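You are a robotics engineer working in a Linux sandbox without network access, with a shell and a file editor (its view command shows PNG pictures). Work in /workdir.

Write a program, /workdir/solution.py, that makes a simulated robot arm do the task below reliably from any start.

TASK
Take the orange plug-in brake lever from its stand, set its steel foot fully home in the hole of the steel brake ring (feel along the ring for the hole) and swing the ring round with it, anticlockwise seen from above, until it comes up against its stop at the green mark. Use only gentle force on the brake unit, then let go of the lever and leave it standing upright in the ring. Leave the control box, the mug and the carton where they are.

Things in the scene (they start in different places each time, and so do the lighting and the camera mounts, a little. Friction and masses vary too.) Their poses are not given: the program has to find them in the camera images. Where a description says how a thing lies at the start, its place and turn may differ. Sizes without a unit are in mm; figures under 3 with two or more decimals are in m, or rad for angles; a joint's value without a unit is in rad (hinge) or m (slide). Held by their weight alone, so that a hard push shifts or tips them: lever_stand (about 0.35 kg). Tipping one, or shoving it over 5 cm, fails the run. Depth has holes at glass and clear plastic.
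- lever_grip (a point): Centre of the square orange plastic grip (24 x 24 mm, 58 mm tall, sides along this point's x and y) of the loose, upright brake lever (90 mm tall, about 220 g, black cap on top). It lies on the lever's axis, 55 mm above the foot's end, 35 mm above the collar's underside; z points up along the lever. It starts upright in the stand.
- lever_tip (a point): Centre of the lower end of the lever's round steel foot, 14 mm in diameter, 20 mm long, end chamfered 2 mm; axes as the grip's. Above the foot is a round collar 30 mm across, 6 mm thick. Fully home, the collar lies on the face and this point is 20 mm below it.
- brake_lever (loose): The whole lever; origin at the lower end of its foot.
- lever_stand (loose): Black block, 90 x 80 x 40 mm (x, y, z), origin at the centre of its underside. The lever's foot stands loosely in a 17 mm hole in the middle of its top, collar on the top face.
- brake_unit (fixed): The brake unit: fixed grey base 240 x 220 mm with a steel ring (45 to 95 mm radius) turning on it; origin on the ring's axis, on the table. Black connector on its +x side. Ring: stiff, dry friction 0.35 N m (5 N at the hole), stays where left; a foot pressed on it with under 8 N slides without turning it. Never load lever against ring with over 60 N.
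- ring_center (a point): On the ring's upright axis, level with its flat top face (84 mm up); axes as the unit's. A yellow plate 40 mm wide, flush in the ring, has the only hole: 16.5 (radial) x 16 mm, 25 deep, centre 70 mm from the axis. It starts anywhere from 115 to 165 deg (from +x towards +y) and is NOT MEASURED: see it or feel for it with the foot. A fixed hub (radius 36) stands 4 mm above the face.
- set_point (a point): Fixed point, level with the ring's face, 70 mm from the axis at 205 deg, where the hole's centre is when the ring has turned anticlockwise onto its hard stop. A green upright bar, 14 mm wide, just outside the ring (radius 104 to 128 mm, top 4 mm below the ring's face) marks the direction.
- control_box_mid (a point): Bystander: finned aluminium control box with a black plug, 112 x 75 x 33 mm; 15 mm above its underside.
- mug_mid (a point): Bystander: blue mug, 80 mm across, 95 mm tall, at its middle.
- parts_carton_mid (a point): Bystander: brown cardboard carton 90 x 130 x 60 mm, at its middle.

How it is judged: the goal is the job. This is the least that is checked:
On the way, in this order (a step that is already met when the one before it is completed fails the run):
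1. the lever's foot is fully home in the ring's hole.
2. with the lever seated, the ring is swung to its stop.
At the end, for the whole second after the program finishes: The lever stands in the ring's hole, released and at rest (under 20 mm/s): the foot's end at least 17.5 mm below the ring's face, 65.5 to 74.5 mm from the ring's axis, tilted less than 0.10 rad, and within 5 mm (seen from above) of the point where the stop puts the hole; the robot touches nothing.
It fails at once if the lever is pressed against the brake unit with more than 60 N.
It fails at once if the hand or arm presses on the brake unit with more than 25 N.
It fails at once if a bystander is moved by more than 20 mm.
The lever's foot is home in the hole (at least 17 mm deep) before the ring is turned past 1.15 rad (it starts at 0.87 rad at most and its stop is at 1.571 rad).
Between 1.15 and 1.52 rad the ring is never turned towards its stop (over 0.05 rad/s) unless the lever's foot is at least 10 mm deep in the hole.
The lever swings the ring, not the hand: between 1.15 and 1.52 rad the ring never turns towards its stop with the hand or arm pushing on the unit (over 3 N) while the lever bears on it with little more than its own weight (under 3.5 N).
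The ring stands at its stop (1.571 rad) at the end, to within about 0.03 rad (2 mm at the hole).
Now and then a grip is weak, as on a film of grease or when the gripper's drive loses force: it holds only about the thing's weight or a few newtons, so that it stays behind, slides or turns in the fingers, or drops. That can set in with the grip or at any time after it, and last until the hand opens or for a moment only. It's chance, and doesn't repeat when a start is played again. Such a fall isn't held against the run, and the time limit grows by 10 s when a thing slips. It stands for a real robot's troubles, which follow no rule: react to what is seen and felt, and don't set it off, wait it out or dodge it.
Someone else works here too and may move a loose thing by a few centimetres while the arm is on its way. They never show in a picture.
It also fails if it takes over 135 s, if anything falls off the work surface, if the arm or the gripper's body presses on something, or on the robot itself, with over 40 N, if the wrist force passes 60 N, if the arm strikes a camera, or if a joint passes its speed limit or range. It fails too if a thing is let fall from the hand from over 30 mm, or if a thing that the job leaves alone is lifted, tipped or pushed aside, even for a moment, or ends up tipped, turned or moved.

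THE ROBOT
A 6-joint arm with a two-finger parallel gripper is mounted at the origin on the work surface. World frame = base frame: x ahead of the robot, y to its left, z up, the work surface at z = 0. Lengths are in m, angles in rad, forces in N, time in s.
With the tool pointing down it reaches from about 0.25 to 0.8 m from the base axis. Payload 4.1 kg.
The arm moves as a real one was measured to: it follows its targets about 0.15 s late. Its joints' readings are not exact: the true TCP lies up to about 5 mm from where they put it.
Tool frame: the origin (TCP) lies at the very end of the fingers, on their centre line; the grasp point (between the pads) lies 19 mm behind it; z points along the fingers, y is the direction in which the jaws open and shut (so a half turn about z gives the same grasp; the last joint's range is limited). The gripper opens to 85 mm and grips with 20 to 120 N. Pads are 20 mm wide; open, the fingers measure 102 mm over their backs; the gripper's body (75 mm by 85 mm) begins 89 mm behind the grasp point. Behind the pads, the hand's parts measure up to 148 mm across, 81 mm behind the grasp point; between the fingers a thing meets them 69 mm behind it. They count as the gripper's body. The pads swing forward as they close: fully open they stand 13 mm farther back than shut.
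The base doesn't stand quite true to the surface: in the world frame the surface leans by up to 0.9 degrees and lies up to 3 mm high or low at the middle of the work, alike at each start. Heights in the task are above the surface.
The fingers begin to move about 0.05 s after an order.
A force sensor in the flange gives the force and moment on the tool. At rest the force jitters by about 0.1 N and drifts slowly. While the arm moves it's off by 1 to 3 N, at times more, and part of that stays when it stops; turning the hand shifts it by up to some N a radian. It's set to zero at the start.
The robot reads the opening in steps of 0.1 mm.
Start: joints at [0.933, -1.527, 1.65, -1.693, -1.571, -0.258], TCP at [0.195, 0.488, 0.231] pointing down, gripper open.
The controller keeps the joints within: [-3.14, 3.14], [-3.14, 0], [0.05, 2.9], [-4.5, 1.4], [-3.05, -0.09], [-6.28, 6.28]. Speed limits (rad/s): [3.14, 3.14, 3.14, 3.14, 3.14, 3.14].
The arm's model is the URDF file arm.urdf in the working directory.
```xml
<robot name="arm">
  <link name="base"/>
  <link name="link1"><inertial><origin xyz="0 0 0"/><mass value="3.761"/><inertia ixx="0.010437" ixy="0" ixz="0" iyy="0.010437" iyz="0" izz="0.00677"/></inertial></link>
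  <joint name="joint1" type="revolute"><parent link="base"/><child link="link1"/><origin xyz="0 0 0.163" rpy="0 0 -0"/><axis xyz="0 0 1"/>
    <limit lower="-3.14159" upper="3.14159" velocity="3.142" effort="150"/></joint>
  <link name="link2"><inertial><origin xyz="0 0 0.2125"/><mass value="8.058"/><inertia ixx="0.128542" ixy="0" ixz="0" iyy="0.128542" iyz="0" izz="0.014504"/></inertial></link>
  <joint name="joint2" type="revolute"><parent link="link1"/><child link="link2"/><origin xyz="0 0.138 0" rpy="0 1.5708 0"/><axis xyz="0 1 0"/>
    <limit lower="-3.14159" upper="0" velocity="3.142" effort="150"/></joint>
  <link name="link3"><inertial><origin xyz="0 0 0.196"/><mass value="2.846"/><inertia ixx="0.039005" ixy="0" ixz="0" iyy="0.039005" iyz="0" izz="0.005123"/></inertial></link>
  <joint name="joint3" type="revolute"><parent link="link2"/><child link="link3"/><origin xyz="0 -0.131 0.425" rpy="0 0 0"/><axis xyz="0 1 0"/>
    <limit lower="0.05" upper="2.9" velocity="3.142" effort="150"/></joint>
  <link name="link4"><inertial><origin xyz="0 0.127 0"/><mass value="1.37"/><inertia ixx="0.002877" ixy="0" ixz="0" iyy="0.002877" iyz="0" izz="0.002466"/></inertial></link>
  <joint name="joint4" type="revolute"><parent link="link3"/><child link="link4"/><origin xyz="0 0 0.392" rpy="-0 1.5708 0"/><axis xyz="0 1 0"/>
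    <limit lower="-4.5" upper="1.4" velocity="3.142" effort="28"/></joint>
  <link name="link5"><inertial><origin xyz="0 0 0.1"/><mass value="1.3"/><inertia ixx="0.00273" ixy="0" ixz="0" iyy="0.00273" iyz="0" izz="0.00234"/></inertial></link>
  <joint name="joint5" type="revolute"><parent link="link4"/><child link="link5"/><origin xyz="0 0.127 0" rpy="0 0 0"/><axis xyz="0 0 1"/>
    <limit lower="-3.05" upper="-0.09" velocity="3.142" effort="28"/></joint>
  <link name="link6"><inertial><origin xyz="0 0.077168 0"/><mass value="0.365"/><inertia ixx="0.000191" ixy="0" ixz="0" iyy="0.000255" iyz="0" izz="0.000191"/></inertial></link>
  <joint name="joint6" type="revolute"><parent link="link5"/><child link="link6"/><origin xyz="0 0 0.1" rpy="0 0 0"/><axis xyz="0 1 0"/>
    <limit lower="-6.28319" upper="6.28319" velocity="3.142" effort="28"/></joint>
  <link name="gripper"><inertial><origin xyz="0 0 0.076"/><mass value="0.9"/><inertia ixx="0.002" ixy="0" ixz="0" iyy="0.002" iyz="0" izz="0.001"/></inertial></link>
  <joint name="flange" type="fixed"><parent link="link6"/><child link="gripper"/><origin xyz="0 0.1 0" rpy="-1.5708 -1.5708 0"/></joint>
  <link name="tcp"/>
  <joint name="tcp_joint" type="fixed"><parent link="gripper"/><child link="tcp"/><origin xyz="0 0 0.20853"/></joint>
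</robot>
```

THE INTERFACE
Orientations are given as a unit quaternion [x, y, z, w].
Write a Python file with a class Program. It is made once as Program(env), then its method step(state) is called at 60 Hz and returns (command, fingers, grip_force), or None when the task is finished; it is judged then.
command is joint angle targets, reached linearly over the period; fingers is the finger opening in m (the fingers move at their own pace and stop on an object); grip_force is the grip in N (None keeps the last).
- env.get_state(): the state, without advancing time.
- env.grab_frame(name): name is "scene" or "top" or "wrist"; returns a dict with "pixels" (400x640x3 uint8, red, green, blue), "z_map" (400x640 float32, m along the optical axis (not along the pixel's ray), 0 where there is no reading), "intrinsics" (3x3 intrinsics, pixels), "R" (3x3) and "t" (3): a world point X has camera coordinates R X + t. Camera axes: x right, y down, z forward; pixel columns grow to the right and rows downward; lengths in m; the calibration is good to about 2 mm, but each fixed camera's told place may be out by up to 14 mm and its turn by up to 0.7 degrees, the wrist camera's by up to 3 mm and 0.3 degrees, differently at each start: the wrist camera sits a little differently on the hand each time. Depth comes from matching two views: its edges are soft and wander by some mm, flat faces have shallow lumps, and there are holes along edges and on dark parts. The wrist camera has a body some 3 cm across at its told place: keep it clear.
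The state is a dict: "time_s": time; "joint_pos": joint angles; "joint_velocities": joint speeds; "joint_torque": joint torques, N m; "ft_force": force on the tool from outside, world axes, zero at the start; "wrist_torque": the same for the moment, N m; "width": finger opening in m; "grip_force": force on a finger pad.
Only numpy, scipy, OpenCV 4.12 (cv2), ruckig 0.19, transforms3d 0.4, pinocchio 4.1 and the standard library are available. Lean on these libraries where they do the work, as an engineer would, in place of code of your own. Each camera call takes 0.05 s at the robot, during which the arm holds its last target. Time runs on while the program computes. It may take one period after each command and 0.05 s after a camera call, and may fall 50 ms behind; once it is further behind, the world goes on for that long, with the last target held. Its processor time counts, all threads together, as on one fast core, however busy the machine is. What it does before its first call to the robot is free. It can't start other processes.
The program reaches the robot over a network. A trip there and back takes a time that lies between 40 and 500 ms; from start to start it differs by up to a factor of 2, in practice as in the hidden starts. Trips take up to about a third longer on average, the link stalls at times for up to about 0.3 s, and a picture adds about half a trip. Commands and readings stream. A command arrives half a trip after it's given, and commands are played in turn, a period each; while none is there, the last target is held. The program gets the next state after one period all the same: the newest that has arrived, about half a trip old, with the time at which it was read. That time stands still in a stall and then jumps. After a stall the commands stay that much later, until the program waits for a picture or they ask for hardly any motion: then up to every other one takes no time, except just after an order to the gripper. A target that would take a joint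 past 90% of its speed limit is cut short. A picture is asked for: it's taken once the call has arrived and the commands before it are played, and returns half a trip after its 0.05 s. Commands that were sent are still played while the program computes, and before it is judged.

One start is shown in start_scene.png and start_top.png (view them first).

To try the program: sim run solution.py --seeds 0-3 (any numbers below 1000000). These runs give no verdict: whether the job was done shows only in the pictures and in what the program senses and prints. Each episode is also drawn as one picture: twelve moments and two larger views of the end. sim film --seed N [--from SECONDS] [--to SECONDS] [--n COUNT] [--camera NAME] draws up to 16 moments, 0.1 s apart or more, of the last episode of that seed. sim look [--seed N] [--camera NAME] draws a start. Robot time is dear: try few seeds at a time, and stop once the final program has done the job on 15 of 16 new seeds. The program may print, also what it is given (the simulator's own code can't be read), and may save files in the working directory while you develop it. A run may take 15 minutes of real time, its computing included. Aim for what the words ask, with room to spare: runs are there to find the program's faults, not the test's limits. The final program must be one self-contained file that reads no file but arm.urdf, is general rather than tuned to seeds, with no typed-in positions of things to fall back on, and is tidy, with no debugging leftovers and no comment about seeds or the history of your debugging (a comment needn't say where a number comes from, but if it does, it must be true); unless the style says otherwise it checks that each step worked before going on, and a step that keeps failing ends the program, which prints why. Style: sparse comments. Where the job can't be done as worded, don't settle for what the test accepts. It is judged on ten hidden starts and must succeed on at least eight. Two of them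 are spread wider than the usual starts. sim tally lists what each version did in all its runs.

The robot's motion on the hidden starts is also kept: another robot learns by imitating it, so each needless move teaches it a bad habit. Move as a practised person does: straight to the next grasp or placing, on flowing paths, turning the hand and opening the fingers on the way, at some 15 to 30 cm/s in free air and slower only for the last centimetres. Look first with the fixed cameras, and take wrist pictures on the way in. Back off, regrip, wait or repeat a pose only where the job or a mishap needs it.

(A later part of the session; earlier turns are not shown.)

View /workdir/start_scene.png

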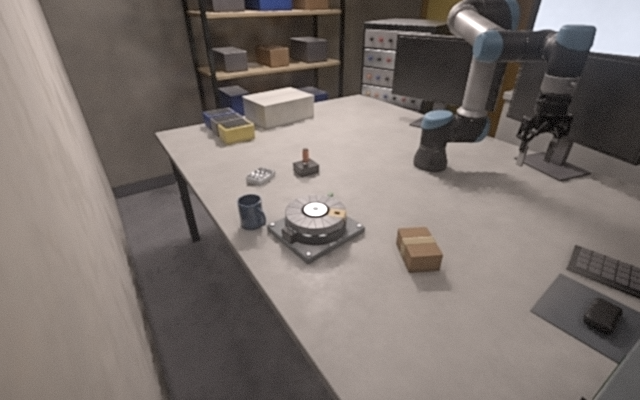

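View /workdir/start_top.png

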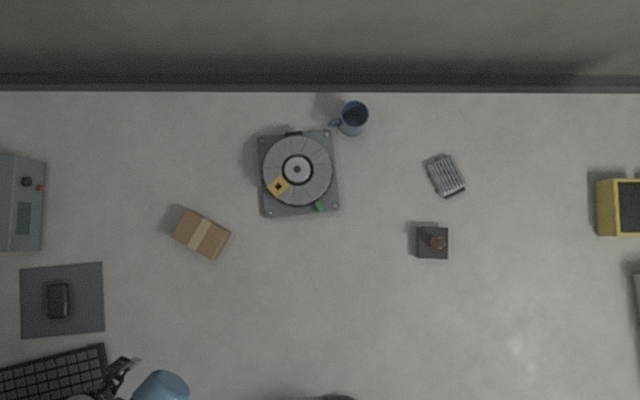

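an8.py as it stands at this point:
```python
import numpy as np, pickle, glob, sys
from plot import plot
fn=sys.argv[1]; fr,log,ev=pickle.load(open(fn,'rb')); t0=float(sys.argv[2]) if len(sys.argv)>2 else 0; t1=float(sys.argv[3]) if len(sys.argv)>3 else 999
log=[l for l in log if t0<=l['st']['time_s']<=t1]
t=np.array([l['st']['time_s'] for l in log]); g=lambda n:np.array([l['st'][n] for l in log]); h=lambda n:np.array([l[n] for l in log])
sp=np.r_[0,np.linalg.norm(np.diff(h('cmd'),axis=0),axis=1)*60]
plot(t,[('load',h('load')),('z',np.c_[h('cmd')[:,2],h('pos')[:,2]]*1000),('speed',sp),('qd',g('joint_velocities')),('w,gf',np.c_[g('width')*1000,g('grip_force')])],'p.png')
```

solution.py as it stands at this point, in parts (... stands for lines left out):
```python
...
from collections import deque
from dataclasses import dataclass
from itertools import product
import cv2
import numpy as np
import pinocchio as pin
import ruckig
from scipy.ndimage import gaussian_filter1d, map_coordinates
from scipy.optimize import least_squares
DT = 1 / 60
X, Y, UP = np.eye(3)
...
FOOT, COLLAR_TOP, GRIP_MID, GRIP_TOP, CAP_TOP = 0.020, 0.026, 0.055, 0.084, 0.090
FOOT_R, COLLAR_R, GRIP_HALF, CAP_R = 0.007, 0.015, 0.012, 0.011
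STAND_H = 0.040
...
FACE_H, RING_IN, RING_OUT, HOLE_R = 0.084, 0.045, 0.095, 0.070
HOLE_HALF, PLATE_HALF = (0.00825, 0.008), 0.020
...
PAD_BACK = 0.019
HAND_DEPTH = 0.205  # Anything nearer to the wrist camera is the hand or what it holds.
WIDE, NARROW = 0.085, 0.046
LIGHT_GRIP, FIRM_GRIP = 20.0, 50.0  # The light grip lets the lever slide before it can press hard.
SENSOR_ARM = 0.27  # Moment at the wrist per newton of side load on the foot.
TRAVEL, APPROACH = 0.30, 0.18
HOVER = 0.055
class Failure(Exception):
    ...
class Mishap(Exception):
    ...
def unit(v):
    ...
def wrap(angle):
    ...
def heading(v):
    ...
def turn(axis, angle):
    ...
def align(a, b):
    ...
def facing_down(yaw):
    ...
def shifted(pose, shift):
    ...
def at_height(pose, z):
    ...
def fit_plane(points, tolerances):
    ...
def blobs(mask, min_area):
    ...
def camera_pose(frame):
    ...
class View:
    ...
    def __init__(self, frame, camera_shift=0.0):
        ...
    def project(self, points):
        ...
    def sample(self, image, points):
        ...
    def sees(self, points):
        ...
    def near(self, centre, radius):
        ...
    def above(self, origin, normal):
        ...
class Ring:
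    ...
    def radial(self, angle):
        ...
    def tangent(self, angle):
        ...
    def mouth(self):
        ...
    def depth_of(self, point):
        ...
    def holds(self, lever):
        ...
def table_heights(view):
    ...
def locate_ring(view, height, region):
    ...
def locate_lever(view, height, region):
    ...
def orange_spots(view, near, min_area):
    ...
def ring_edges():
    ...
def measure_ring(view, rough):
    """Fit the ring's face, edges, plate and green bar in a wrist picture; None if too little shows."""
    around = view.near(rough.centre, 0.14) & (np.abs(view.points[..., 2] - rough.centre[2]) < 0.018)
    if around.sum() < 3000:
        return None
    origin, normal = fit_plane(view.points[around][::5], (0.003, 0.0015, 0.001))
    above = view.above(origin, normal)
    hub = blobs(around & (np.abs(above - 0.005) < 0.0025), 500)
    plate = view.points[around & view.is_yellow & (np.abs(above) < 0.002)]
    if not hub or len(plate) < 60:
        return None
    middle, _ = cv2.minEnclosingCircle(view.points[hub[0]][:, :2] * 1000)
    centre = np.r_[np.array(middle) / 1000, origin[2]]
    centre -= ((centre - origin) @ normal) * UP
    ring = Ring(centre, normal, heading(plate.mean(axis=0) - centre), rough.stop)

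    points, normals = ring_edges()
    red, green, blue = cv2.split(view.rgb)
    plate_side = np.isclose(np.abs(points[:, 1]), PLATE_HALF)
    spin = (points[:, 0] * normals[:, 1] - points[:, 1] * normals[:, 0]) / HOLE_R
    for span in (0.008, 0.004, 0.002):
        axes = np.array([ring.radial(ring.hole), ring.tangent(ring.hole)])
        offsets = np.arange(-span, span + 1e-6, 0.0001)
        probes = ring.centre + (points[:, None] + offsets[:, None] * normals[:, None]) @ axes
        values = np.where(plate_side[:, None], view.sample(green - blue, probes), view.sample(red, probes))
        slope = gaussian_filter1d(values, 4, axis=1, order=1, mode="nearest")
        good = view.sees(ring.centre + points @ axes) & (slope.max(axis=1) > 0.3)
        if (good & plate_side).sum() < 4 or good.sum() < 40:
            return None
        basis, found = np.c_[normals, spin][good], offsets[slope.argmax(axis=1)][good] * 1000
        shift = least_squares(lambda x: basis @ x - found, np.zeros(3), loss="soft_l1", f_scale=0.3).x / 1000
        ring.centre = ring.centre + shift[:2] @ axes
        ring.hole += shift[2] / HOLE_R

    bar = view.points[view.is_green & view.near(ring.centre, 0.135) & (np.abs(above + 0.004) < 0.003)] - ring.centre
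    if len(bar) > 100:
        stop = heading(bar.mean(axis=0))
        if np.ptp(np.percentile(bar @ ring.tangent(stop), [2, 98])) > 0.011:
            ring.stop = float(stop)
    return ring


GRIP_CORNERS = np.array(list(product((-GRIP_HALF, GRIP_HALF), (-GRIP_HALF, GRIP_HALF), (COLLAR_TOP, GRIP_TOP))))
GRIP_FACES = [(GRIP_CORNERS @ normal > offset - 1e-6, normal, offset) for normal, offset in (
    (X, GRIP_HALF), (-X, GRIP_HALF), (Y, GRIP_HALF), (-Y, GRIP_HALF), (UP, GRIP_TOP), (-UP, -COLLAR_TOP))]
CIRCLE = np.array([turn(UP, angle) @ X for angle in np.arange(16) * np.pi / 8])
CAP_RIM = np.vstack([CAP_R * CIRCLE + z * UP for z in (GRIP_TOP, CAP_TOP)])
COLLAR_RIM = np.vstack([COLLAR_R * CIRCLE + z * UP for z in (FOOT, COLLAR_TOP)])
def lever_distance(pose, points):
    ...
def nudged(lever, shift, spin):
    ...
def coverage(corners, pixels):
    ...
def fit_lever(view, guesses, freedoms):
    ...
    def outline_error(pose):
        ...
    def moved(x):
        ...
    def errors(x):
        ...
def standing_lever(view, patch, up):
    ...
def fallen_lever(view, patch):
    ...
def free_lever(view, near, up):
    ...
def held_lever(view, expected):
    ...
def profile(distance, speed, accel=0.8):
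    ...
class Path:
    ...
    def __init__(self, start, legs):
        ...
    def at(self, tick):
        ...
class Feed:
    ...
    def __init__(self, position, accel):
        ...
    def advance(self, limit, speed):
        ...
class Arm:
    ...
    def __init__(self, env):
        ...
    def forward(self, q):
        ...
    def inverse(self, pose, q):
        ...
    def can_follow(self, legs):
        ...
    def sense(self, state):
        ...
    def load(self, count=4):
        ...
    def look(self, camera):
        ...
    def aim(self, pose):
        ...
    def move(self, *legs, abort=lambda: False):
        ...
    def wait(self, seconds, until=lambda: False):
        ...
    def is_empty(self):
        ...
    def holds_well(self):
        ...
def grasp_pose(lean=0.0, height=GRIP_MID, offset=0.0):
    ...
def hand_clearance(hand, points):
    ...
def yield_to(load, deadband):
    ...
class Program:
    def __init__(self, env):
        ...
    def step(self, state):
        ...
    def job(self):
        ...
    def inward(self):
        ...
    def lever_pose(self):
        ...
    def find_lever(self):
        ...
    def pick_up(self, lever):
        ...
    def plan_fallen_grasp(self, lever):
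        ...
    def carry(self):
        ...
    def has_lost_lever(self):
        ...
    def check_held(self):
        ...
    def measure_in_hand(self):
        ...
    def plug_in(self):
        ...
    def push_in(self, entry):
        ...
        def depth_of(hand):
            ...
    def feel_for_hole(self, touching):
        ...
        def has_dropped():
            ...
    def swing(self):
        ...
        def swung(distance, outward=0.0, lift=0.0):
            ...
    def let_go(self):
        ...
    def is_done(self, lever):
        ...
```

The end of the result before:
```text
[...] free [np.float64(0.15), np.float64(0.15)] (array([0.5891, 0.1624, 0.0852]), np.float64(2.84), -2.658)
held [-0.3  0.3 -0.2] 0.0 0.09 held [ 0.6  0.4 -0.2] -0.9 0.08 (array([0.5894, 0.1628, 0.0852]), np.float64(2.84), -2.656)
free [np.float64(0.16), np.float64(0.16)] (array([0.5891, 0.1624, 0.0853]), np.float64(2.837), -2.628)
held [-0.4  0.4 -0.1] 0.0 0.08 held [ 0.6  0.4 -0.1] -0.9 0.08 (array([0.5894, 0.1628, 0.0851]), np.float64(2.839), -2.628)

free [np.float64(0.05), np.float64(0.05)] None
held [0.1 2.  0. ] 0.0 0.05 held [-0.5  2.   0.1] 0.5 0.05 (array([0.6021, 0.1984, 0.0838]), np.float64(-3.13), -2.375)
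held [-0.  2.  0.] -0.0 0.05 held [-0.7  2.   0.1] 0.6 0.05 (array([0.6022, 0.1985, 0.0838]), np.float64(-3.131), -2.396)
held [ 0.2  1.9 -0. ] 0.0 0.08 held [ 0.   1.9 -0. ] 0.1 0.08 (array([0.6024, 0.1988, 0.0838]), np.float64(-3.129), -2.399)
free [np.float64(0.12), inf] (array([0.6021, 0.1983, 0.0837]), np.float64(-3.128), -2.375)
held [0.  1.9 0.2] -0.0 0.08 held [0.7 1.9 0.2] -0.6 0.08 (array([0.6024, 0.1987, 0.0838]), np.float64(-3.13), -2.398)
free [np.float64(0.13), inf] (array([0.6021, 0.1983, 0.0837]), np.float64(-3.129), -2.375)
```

```bash
cd /workdir; cat > an11.py <<'E'
import pickle,glob
from solution import *
for fn in sorted(glob.glob('data/run_*')):
    fr,log,ev=pickle.load(open(fn,'rb')); v=View(fr[0]); r=locate_ring(v,*table_heights(v))
    for F in fr[2:7]:
        if F['cam']!='wrist': continue
        v=View(F); g=measure_ring(v,r)
        if not g: continue
        ab=v.above(g.centre,g.normal); m=v.is_green&v.near(g.centre,.135); bar=v.points[m&(abs(ab+.004)<.003)]-g.centre; st=heading(bar.mean(0))
        print(m.sum(),len(bar),np.percentile(ab[m],[10,50,90]).round(4),np.percentile(bar@g.tangent(st),[2,98]).round(4),np.percentile(bar@g.radial(st),[2,98]).round(4),st)
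E
python an11.py
```

```text
458 294 [-0.0199 -0.0047 -0.0031] [-0.0057  0.0057] [0.1045 0.1262] -2.9997475891467746
244 153 [-0.018  -0.0039  0.0608] [-0.006   0.0052] [0.1089 0.1277] -2.996878629074191
368 253 [-0.0167 -0.0045 -0.0031] [-0.0053  0.0053] [0.1052 0.1265] -3.049432387040797
448 326 [-0.0152 -0.0045 -0.0032] [-0.0055  0.0055] [0.104  0.1261] -3.0513354070104484
250 171 [-0.0127 -0.004   0.0328] [-0.0052  0.0054] [0.1061 0.127 ] -3.0484998332053146
421 252 [-0.0396 -0.005  -0.0031] [-0.0052  0.0052] [0.1041 0.126 ] -2.656249572609154
439 262 [-0.0283 -0.005  -0.0033] [-0.0051  0.005 ] [0.1045 0.1253] -2.6549594033868495
658 471 [-0.0149 -0.0044 -0.0032] [-0.0057  0.0054] [0.1041 0.1272] -2.6542572592143654
352 223 [-0.0192 -0.0047 -0.0032] [-0.0058  0.0057] [0.1048 0.1252] -2.6580413465566792
642 465 [-0.0149 -0.0044 -0.0033] [-0.0057  0.0055] [0.1038 0.1264] -2.6556004933515434
322 238 [-0.0144 -0.0045 -0.0034] [-0.0051  0.005 ] [0.1038 0.126 ] -2.3969907826868826
373 290 [-0.0112 -0.0044 -0.0033] [-0.0057  0.0057] [0.1047 0.1261] -2.3962819610543673
551 463 [-0.0095 -0.0042 -0.0032] [-0.0058  0.0058] [0.1044 0.1265] -2.3994356725575345
299 227 [-0.0124 -0.0044 -0.0032] [-0.0054  0.0054] [0.1045 0.126 ] -2.398261711963757
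539 440 [-0.0093 -0.0042 -0.003 ] [-0.0057  0.0057] [0.1045 0.1261] -2.3979154469412913
```

```bash
cd /workdir; sed -i 's/\[2, 98\])) > 0.011/[2, 98])) > 0.009/' solution.py; mkdir -p old; mv data/run_* old/; cat solution.py devtail.py > dev.py; sim run dev.py --seeds 0-5
```

```text
seed 0: ran (21.82 s, 0.48 s of it while the program computed)
  peaks (forces smoothed over 0.04 s; joint_speed as a share of its limit): {'wrist_N': 12.75, 'joint_speed': 0.31}
  printed:
    4.3 find_lever [ 0.5372 -0.2693  0.0179] axis [0. 0. 1.] off [-7.9988 -9.52  ]
    9.2 measure_in_hand grasp [-0.1929 -0.     36.065 ] tilt 0.0 cam -0.0008 ring [0.5852 0.0186 0.0834] swing 59
    12.6 push_in 19.68 peak [ 3.1  0.2 12.9] past stop -72.4
    18.1 swing None peak [ 6.1 14.8  8.5] past stop 3.9
    19.6 find_lever [0.5153 0.0094 0.0634] axis [ 0.0024 -0.003   1.    ] off [-0.6735  1.0125]
    19.6 check True depth 19.7 r 68.6 ang 0.0039
    Done: the lever stands in the ring, and the ring is at its stop.
    data/run_1799220811.585.pkl
seed 1: ran (21.07 s, 0.44 s of it while the program computed)
  peaks (forces smoothed over 0.04 s; joint_speed as a share of its limit): {'wrist_N': 13.84, 'joint_speed': 0.3}
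  printed:
    4.1 find_lever [ 0.6171 -0.2266  0.0174] axis [0. 0. 1.] off [  7.185  -23.0415]
    9.3 measure_in_hand grasp [ 0.1457 -0.     35.9233] tilt -0.0 cam 0.002 ring [0.6022 0.1964 0.0838] swing 42
    12.8 push_in 19.6 peak [ 2.3  0.4 12.5] past stop -51.2
    17.4 swing None peak [13.4  8.2  7.3] past stop 3.1
    18.9 find_lever [0.552  0.147  0.0638] axis [ 0.0046 -0.0007  1.    ] off [-0.8511  0.2028]
    18.9 check True depth 19.8 r 69.5 ang -0.0018
    Done: the lever stands in the ring, and the ring is at its stop.
    data/run_1799220811.172.pkl
seed 2: ran (21.37 s, 0.48 s of it while the program computed)
  peaks (forces smoothed over 0.04 s; joint_speed as a share of its limit): {'wrist_N': 11.23, 'joint_speed': 0.34}
  printed:
    3.5 find_lever [ 0.4678 -0.1075  0.0172] axis [0. 0. 1.] off [-14.6668  -9.5992]
    8.2 measure_in_hand grasp [ 0.6795  0.     36.033 ] tilt -0.0 cam -0.0002 ring [0.6427 0.1016 0.0822] swing 74
    11.5 push_in 19.5 peak [1.9 0.2 9.9] past stop -90.6
    17.6 swing None peak [ 7.1 12.8  6. ] past stop 4.2
    19.2 find_lever [0.5721 0.0876 0.0622] axis [0.0058 0.0002 1.    ] off [-2.0151  0.2621]
    19.2 check True depth 19.5 r 70.3 ang 0.0025
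    Done: the lever stands in the ring, and the ring is at its stop.
    data/run_1799220814.093.pkl
seed 3: ran (21.74 s, 0.43 s of it while the program computed)
  peaks (forces smoothed over 0.04 s; joint_speed as a share of its limit): {'wrist_N': 13.09, 'joint_speed': 0.31}
  printed:
    4.2 find_lever [ 0.5288 -0.2609  0.0189] axis [0. 0. 1.] off [-1.9877  0.5673]
    9.5 measure_in_hand grasp [ 0.1189  0.     36.0324] tilt -0.0 cam 0.0003 ring [0.5891 0.1622 0.0853] swing 45
    13.1 push_in 19.92 peak [1.9 0.3 9.5] past stop -55.3
    17.8 swing None peak [ 9.4 12.4  9.7] past stop 2.0
    19.5 find_lever [0.5273 0.1283 0.0653] axis [ 0.0041 -0.0025  1.    ] off [-0.763   0.5072]
    19.5 check True depth 20.0 r 70.1 ang 0.0031
    Done: the lever stands in the ring, and the ring is at its stop.
    data/run_1799220811.314.pkl
seed 4: ran (23.22 s, 0.29 s of it while the program computed)
  peaks (forces smoothed over 0.04 s; joint_speed as a share of its limit): {'wrist_N': 11.36, 'joint_speed': 0.34}
  printed:
    4.4 find_lever [ 0.4751 -0.2315  0.0156] axis [0. 0. 1.] off [10.851  -9.2793]
    10.1 measure_in_hand grasp [ 0.055  -0.     36.2137] tilt -0.0 cam -0.0 ring [0.7029 0.1051 0.0815] swing 65
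    14.0 push_in 20.09 peak [1.5 0.2 7.1] past stop -79.7
    19.1 swing None peak [ 6.8 13.5  9.5] past stop 1.6
    20.9 find_lever [0.633  0.0948 0.0613] axis [ 0.0042 -0.0027  1.    ] off [-0.7544  0.5868]
    20.9 check True depth 19.9 r 70.2 ang 0.0015
    Done: the lever stands in the ring, and the ring is at its stop.
    data/run_1799220851.504.pkl
seed 5: ran (20.03 s, 0.49 s of it while the program computed)
  peaks (forces smoothed over 0.04 s; joint_speed as a share of its limit): {'wrist_N': 13.43, 'joint_speed': 0.31}
  printed:
    4.5 find_lever [ 0.5249 -0.3572  0.015 ] axis [0. 0. 1.] off [  5.4231 -13.7536]
    9.5 measure_in_hand grasp [ 0.4473  0.     40.8964] tilt -0.0 cam -0.0005 ring [0.5754 0.043  0.081 ] swing 56
    12.8 push_in 19.53 peak [ 3.1  0.2 13.8] past stop -68.3
    16.3 swing None peak [ 5.4 14.4  5.9] past stop 0.4
    17.8 find_lever [0.5083 0.0243 0.061 ] axis [0.005  0.0006 1.    ] off [0.1343 0.5234]
    17.8 check True depth 19.8 r 70.7 ang 0.0027
    Done: the lever stands in the ring, and the ring is at its stop.
    data/run_1799220847.820.pkl
seed 0 drawn, picture: /workdir/pics/film_21_0.png
seed 1 drawn, picture: /workdir/pics/film_21_1.png
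seed 2 drawn, picture: /workdir/pics/film_21_2.png
seed 3 drawn, picture: /workdir/pics/film_21_3.png
seed 4 drawn, picture: /workdir/pics/film_21_4.png
seed 5 drawn, picture: /workdir/pics/film_21_5.png
6 run
```

```bash
cd /workdir; python an8.py data/run_1799220811.585.pkl 8; cp p.png p0.png;  python an8.py data/run_1799220847.820.pkl 4
```

View /workdir/p0.png

View /workdir/p.png

View /workdir/pics/film_21_5.png

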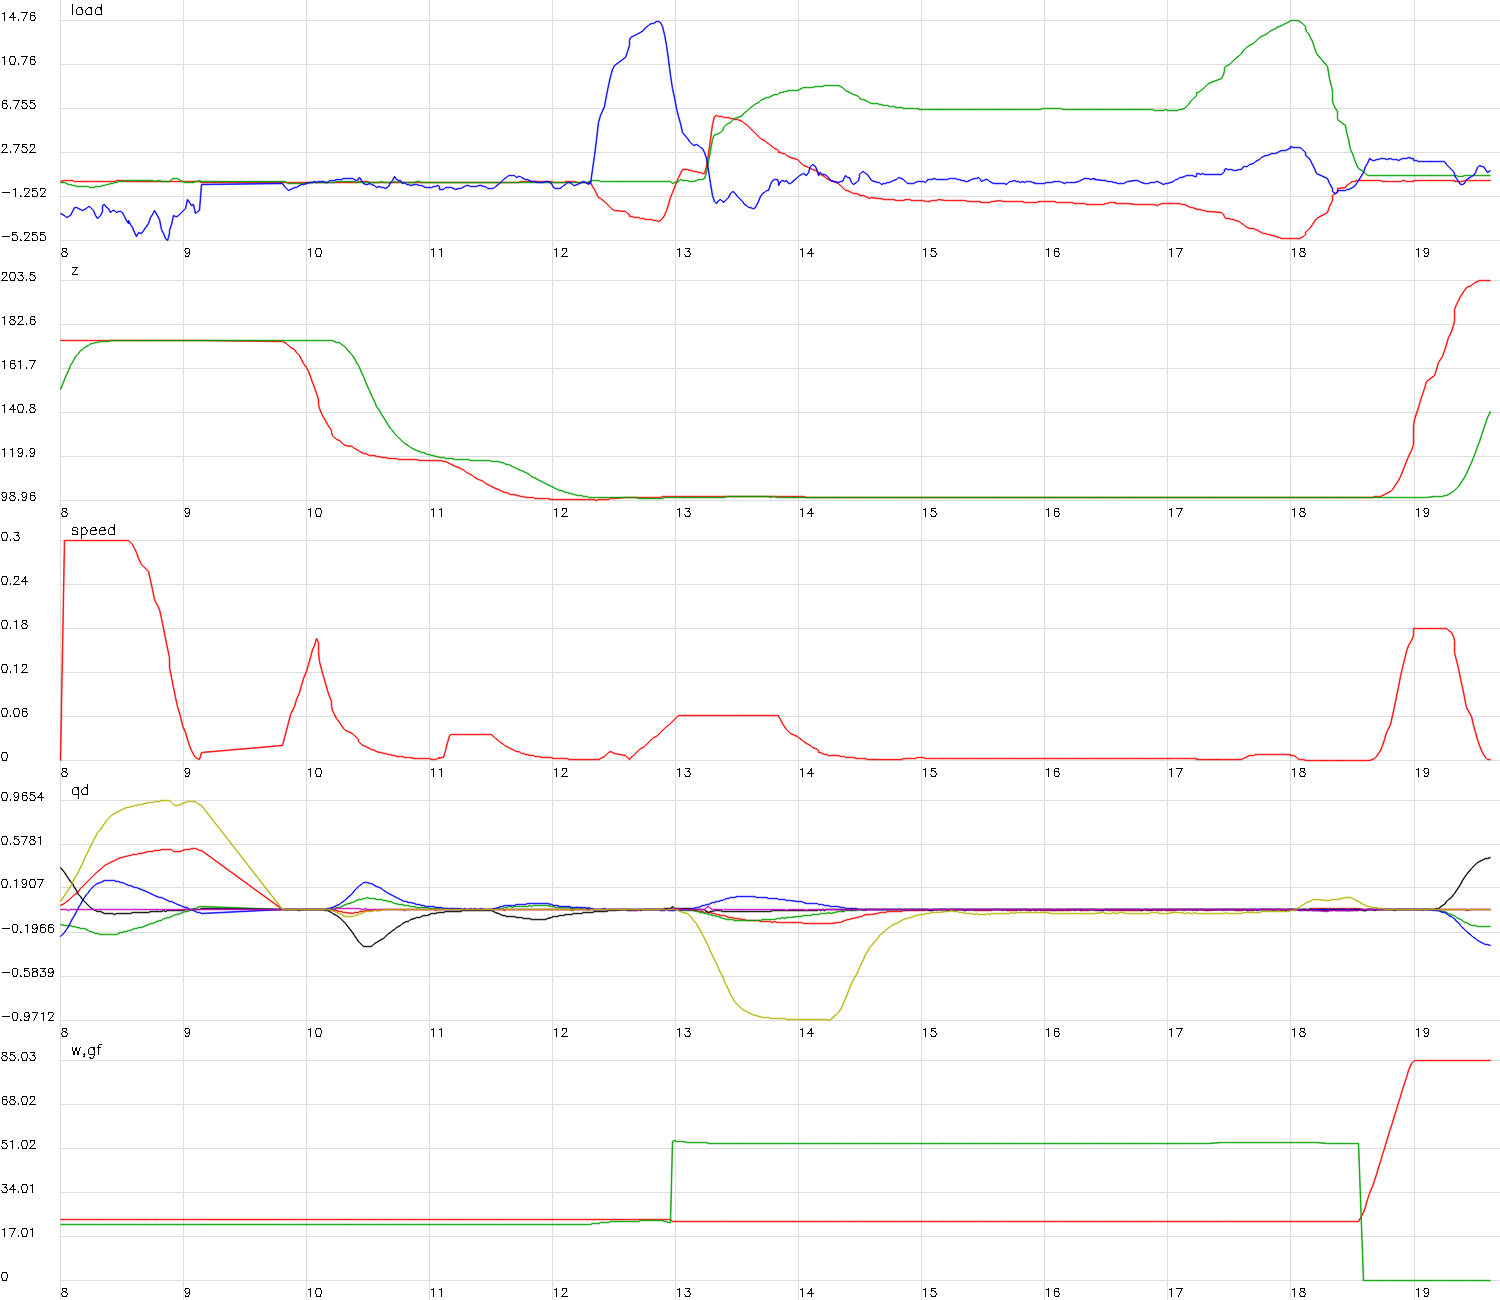

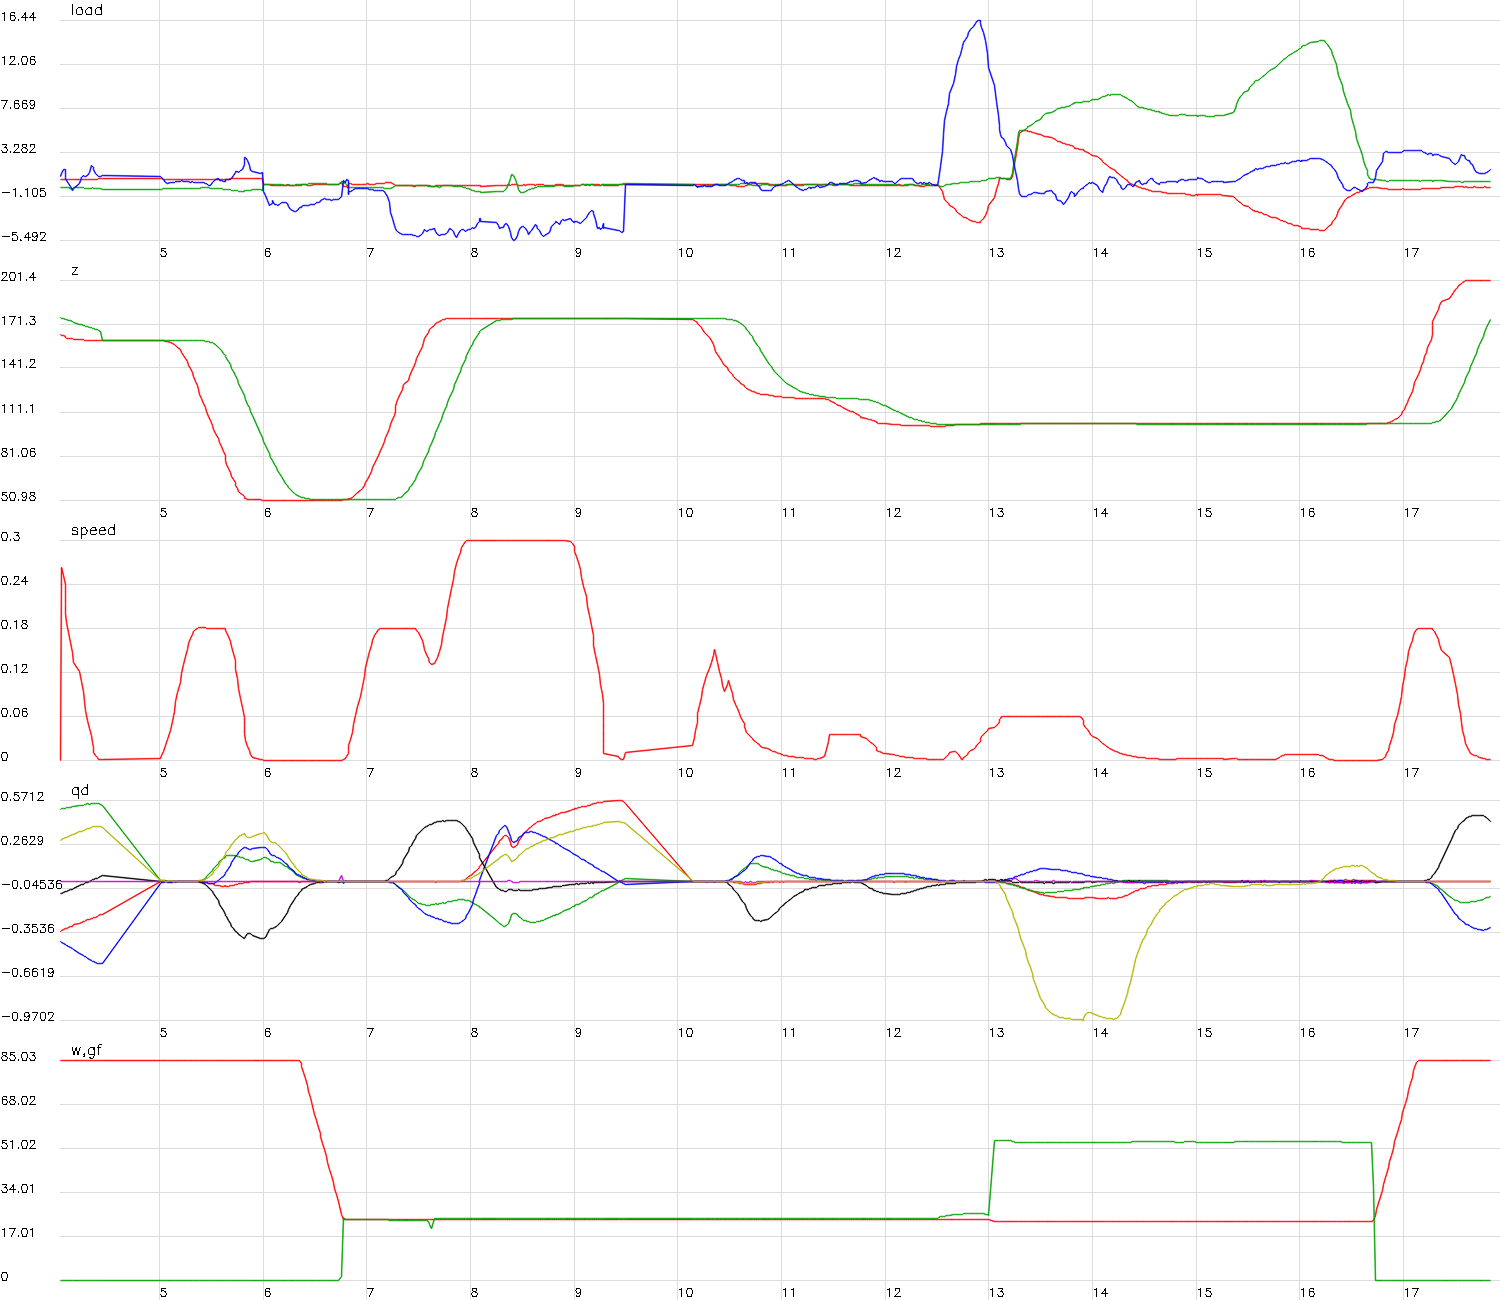

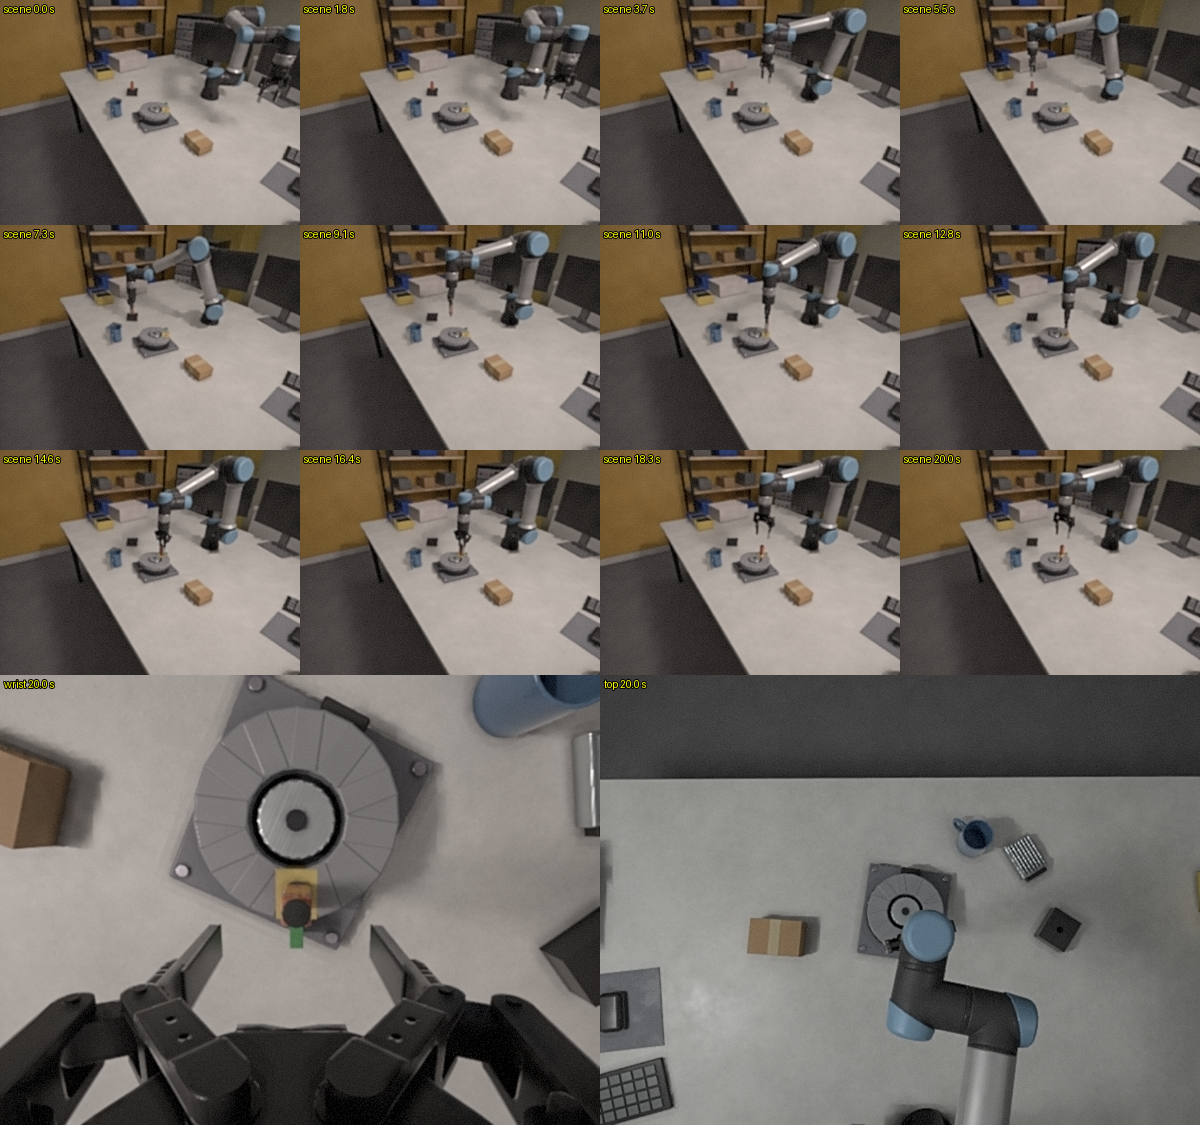

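```bash
cd /workdir; cat > an12.py <<'E'
import pickle,glob
from solution import *
m=pin.buildModelFromUrdf('arm.urdf'); D=m.createData(); f=m.getFrameId('tcp'); ims=[]
for fn in sorted(glob.glob('data/run_*')):
    fr,log,ev=pickle.load(open(fn,'rb')); F=fr[0]; v=View(F)
    pin.framesForwardKinematics(m,D,F['st']['joint_pos']); T=D.oMf[f]
    P=(v.points[v.valid]-T.translation)@T.rotation*1000
    k=(P[:,2]>-48)&(P[:,2]<-20)&(abs(abs(P[:,1])-46)<8)&(abs(P[:,0])<25); Q=P[k]
    print([np.percentile(Q[Q[:,1]*s>0,0],[5,50,85,95]).round(1) for s in(-1,1)],[np.median(Q[(Q[:,1]*s>0)&(abs(Q[:,0])<5),1]).round(1) for s in(-1,1)],[e.split('cam')[1][:8] for e in ev if 'cam' in e],[e[-14:] for e in ev if 'swing None' in e])
    im=np.full((300,300,3),255,'u1')
    for p in Q: cv2.circle(im,(int(150+(abs(p[1])-46)*8),int(150-p[0]*8)),1,(255,0,0) if p[1]>0 else (0,0,255))
    ims.append(im)
cv2.imwrite('m.png',np.hstack(ims))
E
python an12.py
```

View /workdir/m.png

```text
[array([-12. ,   2.5,   7.9,   8.1]), array([-10.1,   3.7,   8.5,   8.8])] [np.float64(-44.7), np.float64(40.4)] [' 0.002 r'] [' past stop 3.1']
[array([-9.2,  4. ,  9.6,  9.9]), array([-9.4,  4.4,  9.3,  9.6])] [np.float64(-42.9), np.float64(42.6)] [' 0.0003 '] [' past stop 2.0']
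[array([-10.3,   2.7,   7.5,   8. ]), array([-11.1,   3.1,   7.9,   8.2])] [np.float64(-42.0), np.float64(43.4)] [' -0.0008'] [' past stop 3.9']
[array([-10.7,   2.1,   6.9,   7.2]), array([-11.8,   2.1,   6.6,   7. ])] [np.float64(-42.6), np.float64(43.1)] [' -0.0002'] [' past stop 4.2']
[array([-6.8,  5.7, 11.5, 11.8]), array([-9.1,  5.9, 11.1, 11.4])] [np.float64(-42.2), np.float64(43.2)] [' -0.0005'] [' past stop 0.4']
[array([-8.4,  4.1,  9.8, 10.2]), array([-9.2,  5.1, 10.2, 10.4])] [np.float64(-42.9), np.float64(42.5)] [' -0.0 ri'] [' past stop 1.6']
```

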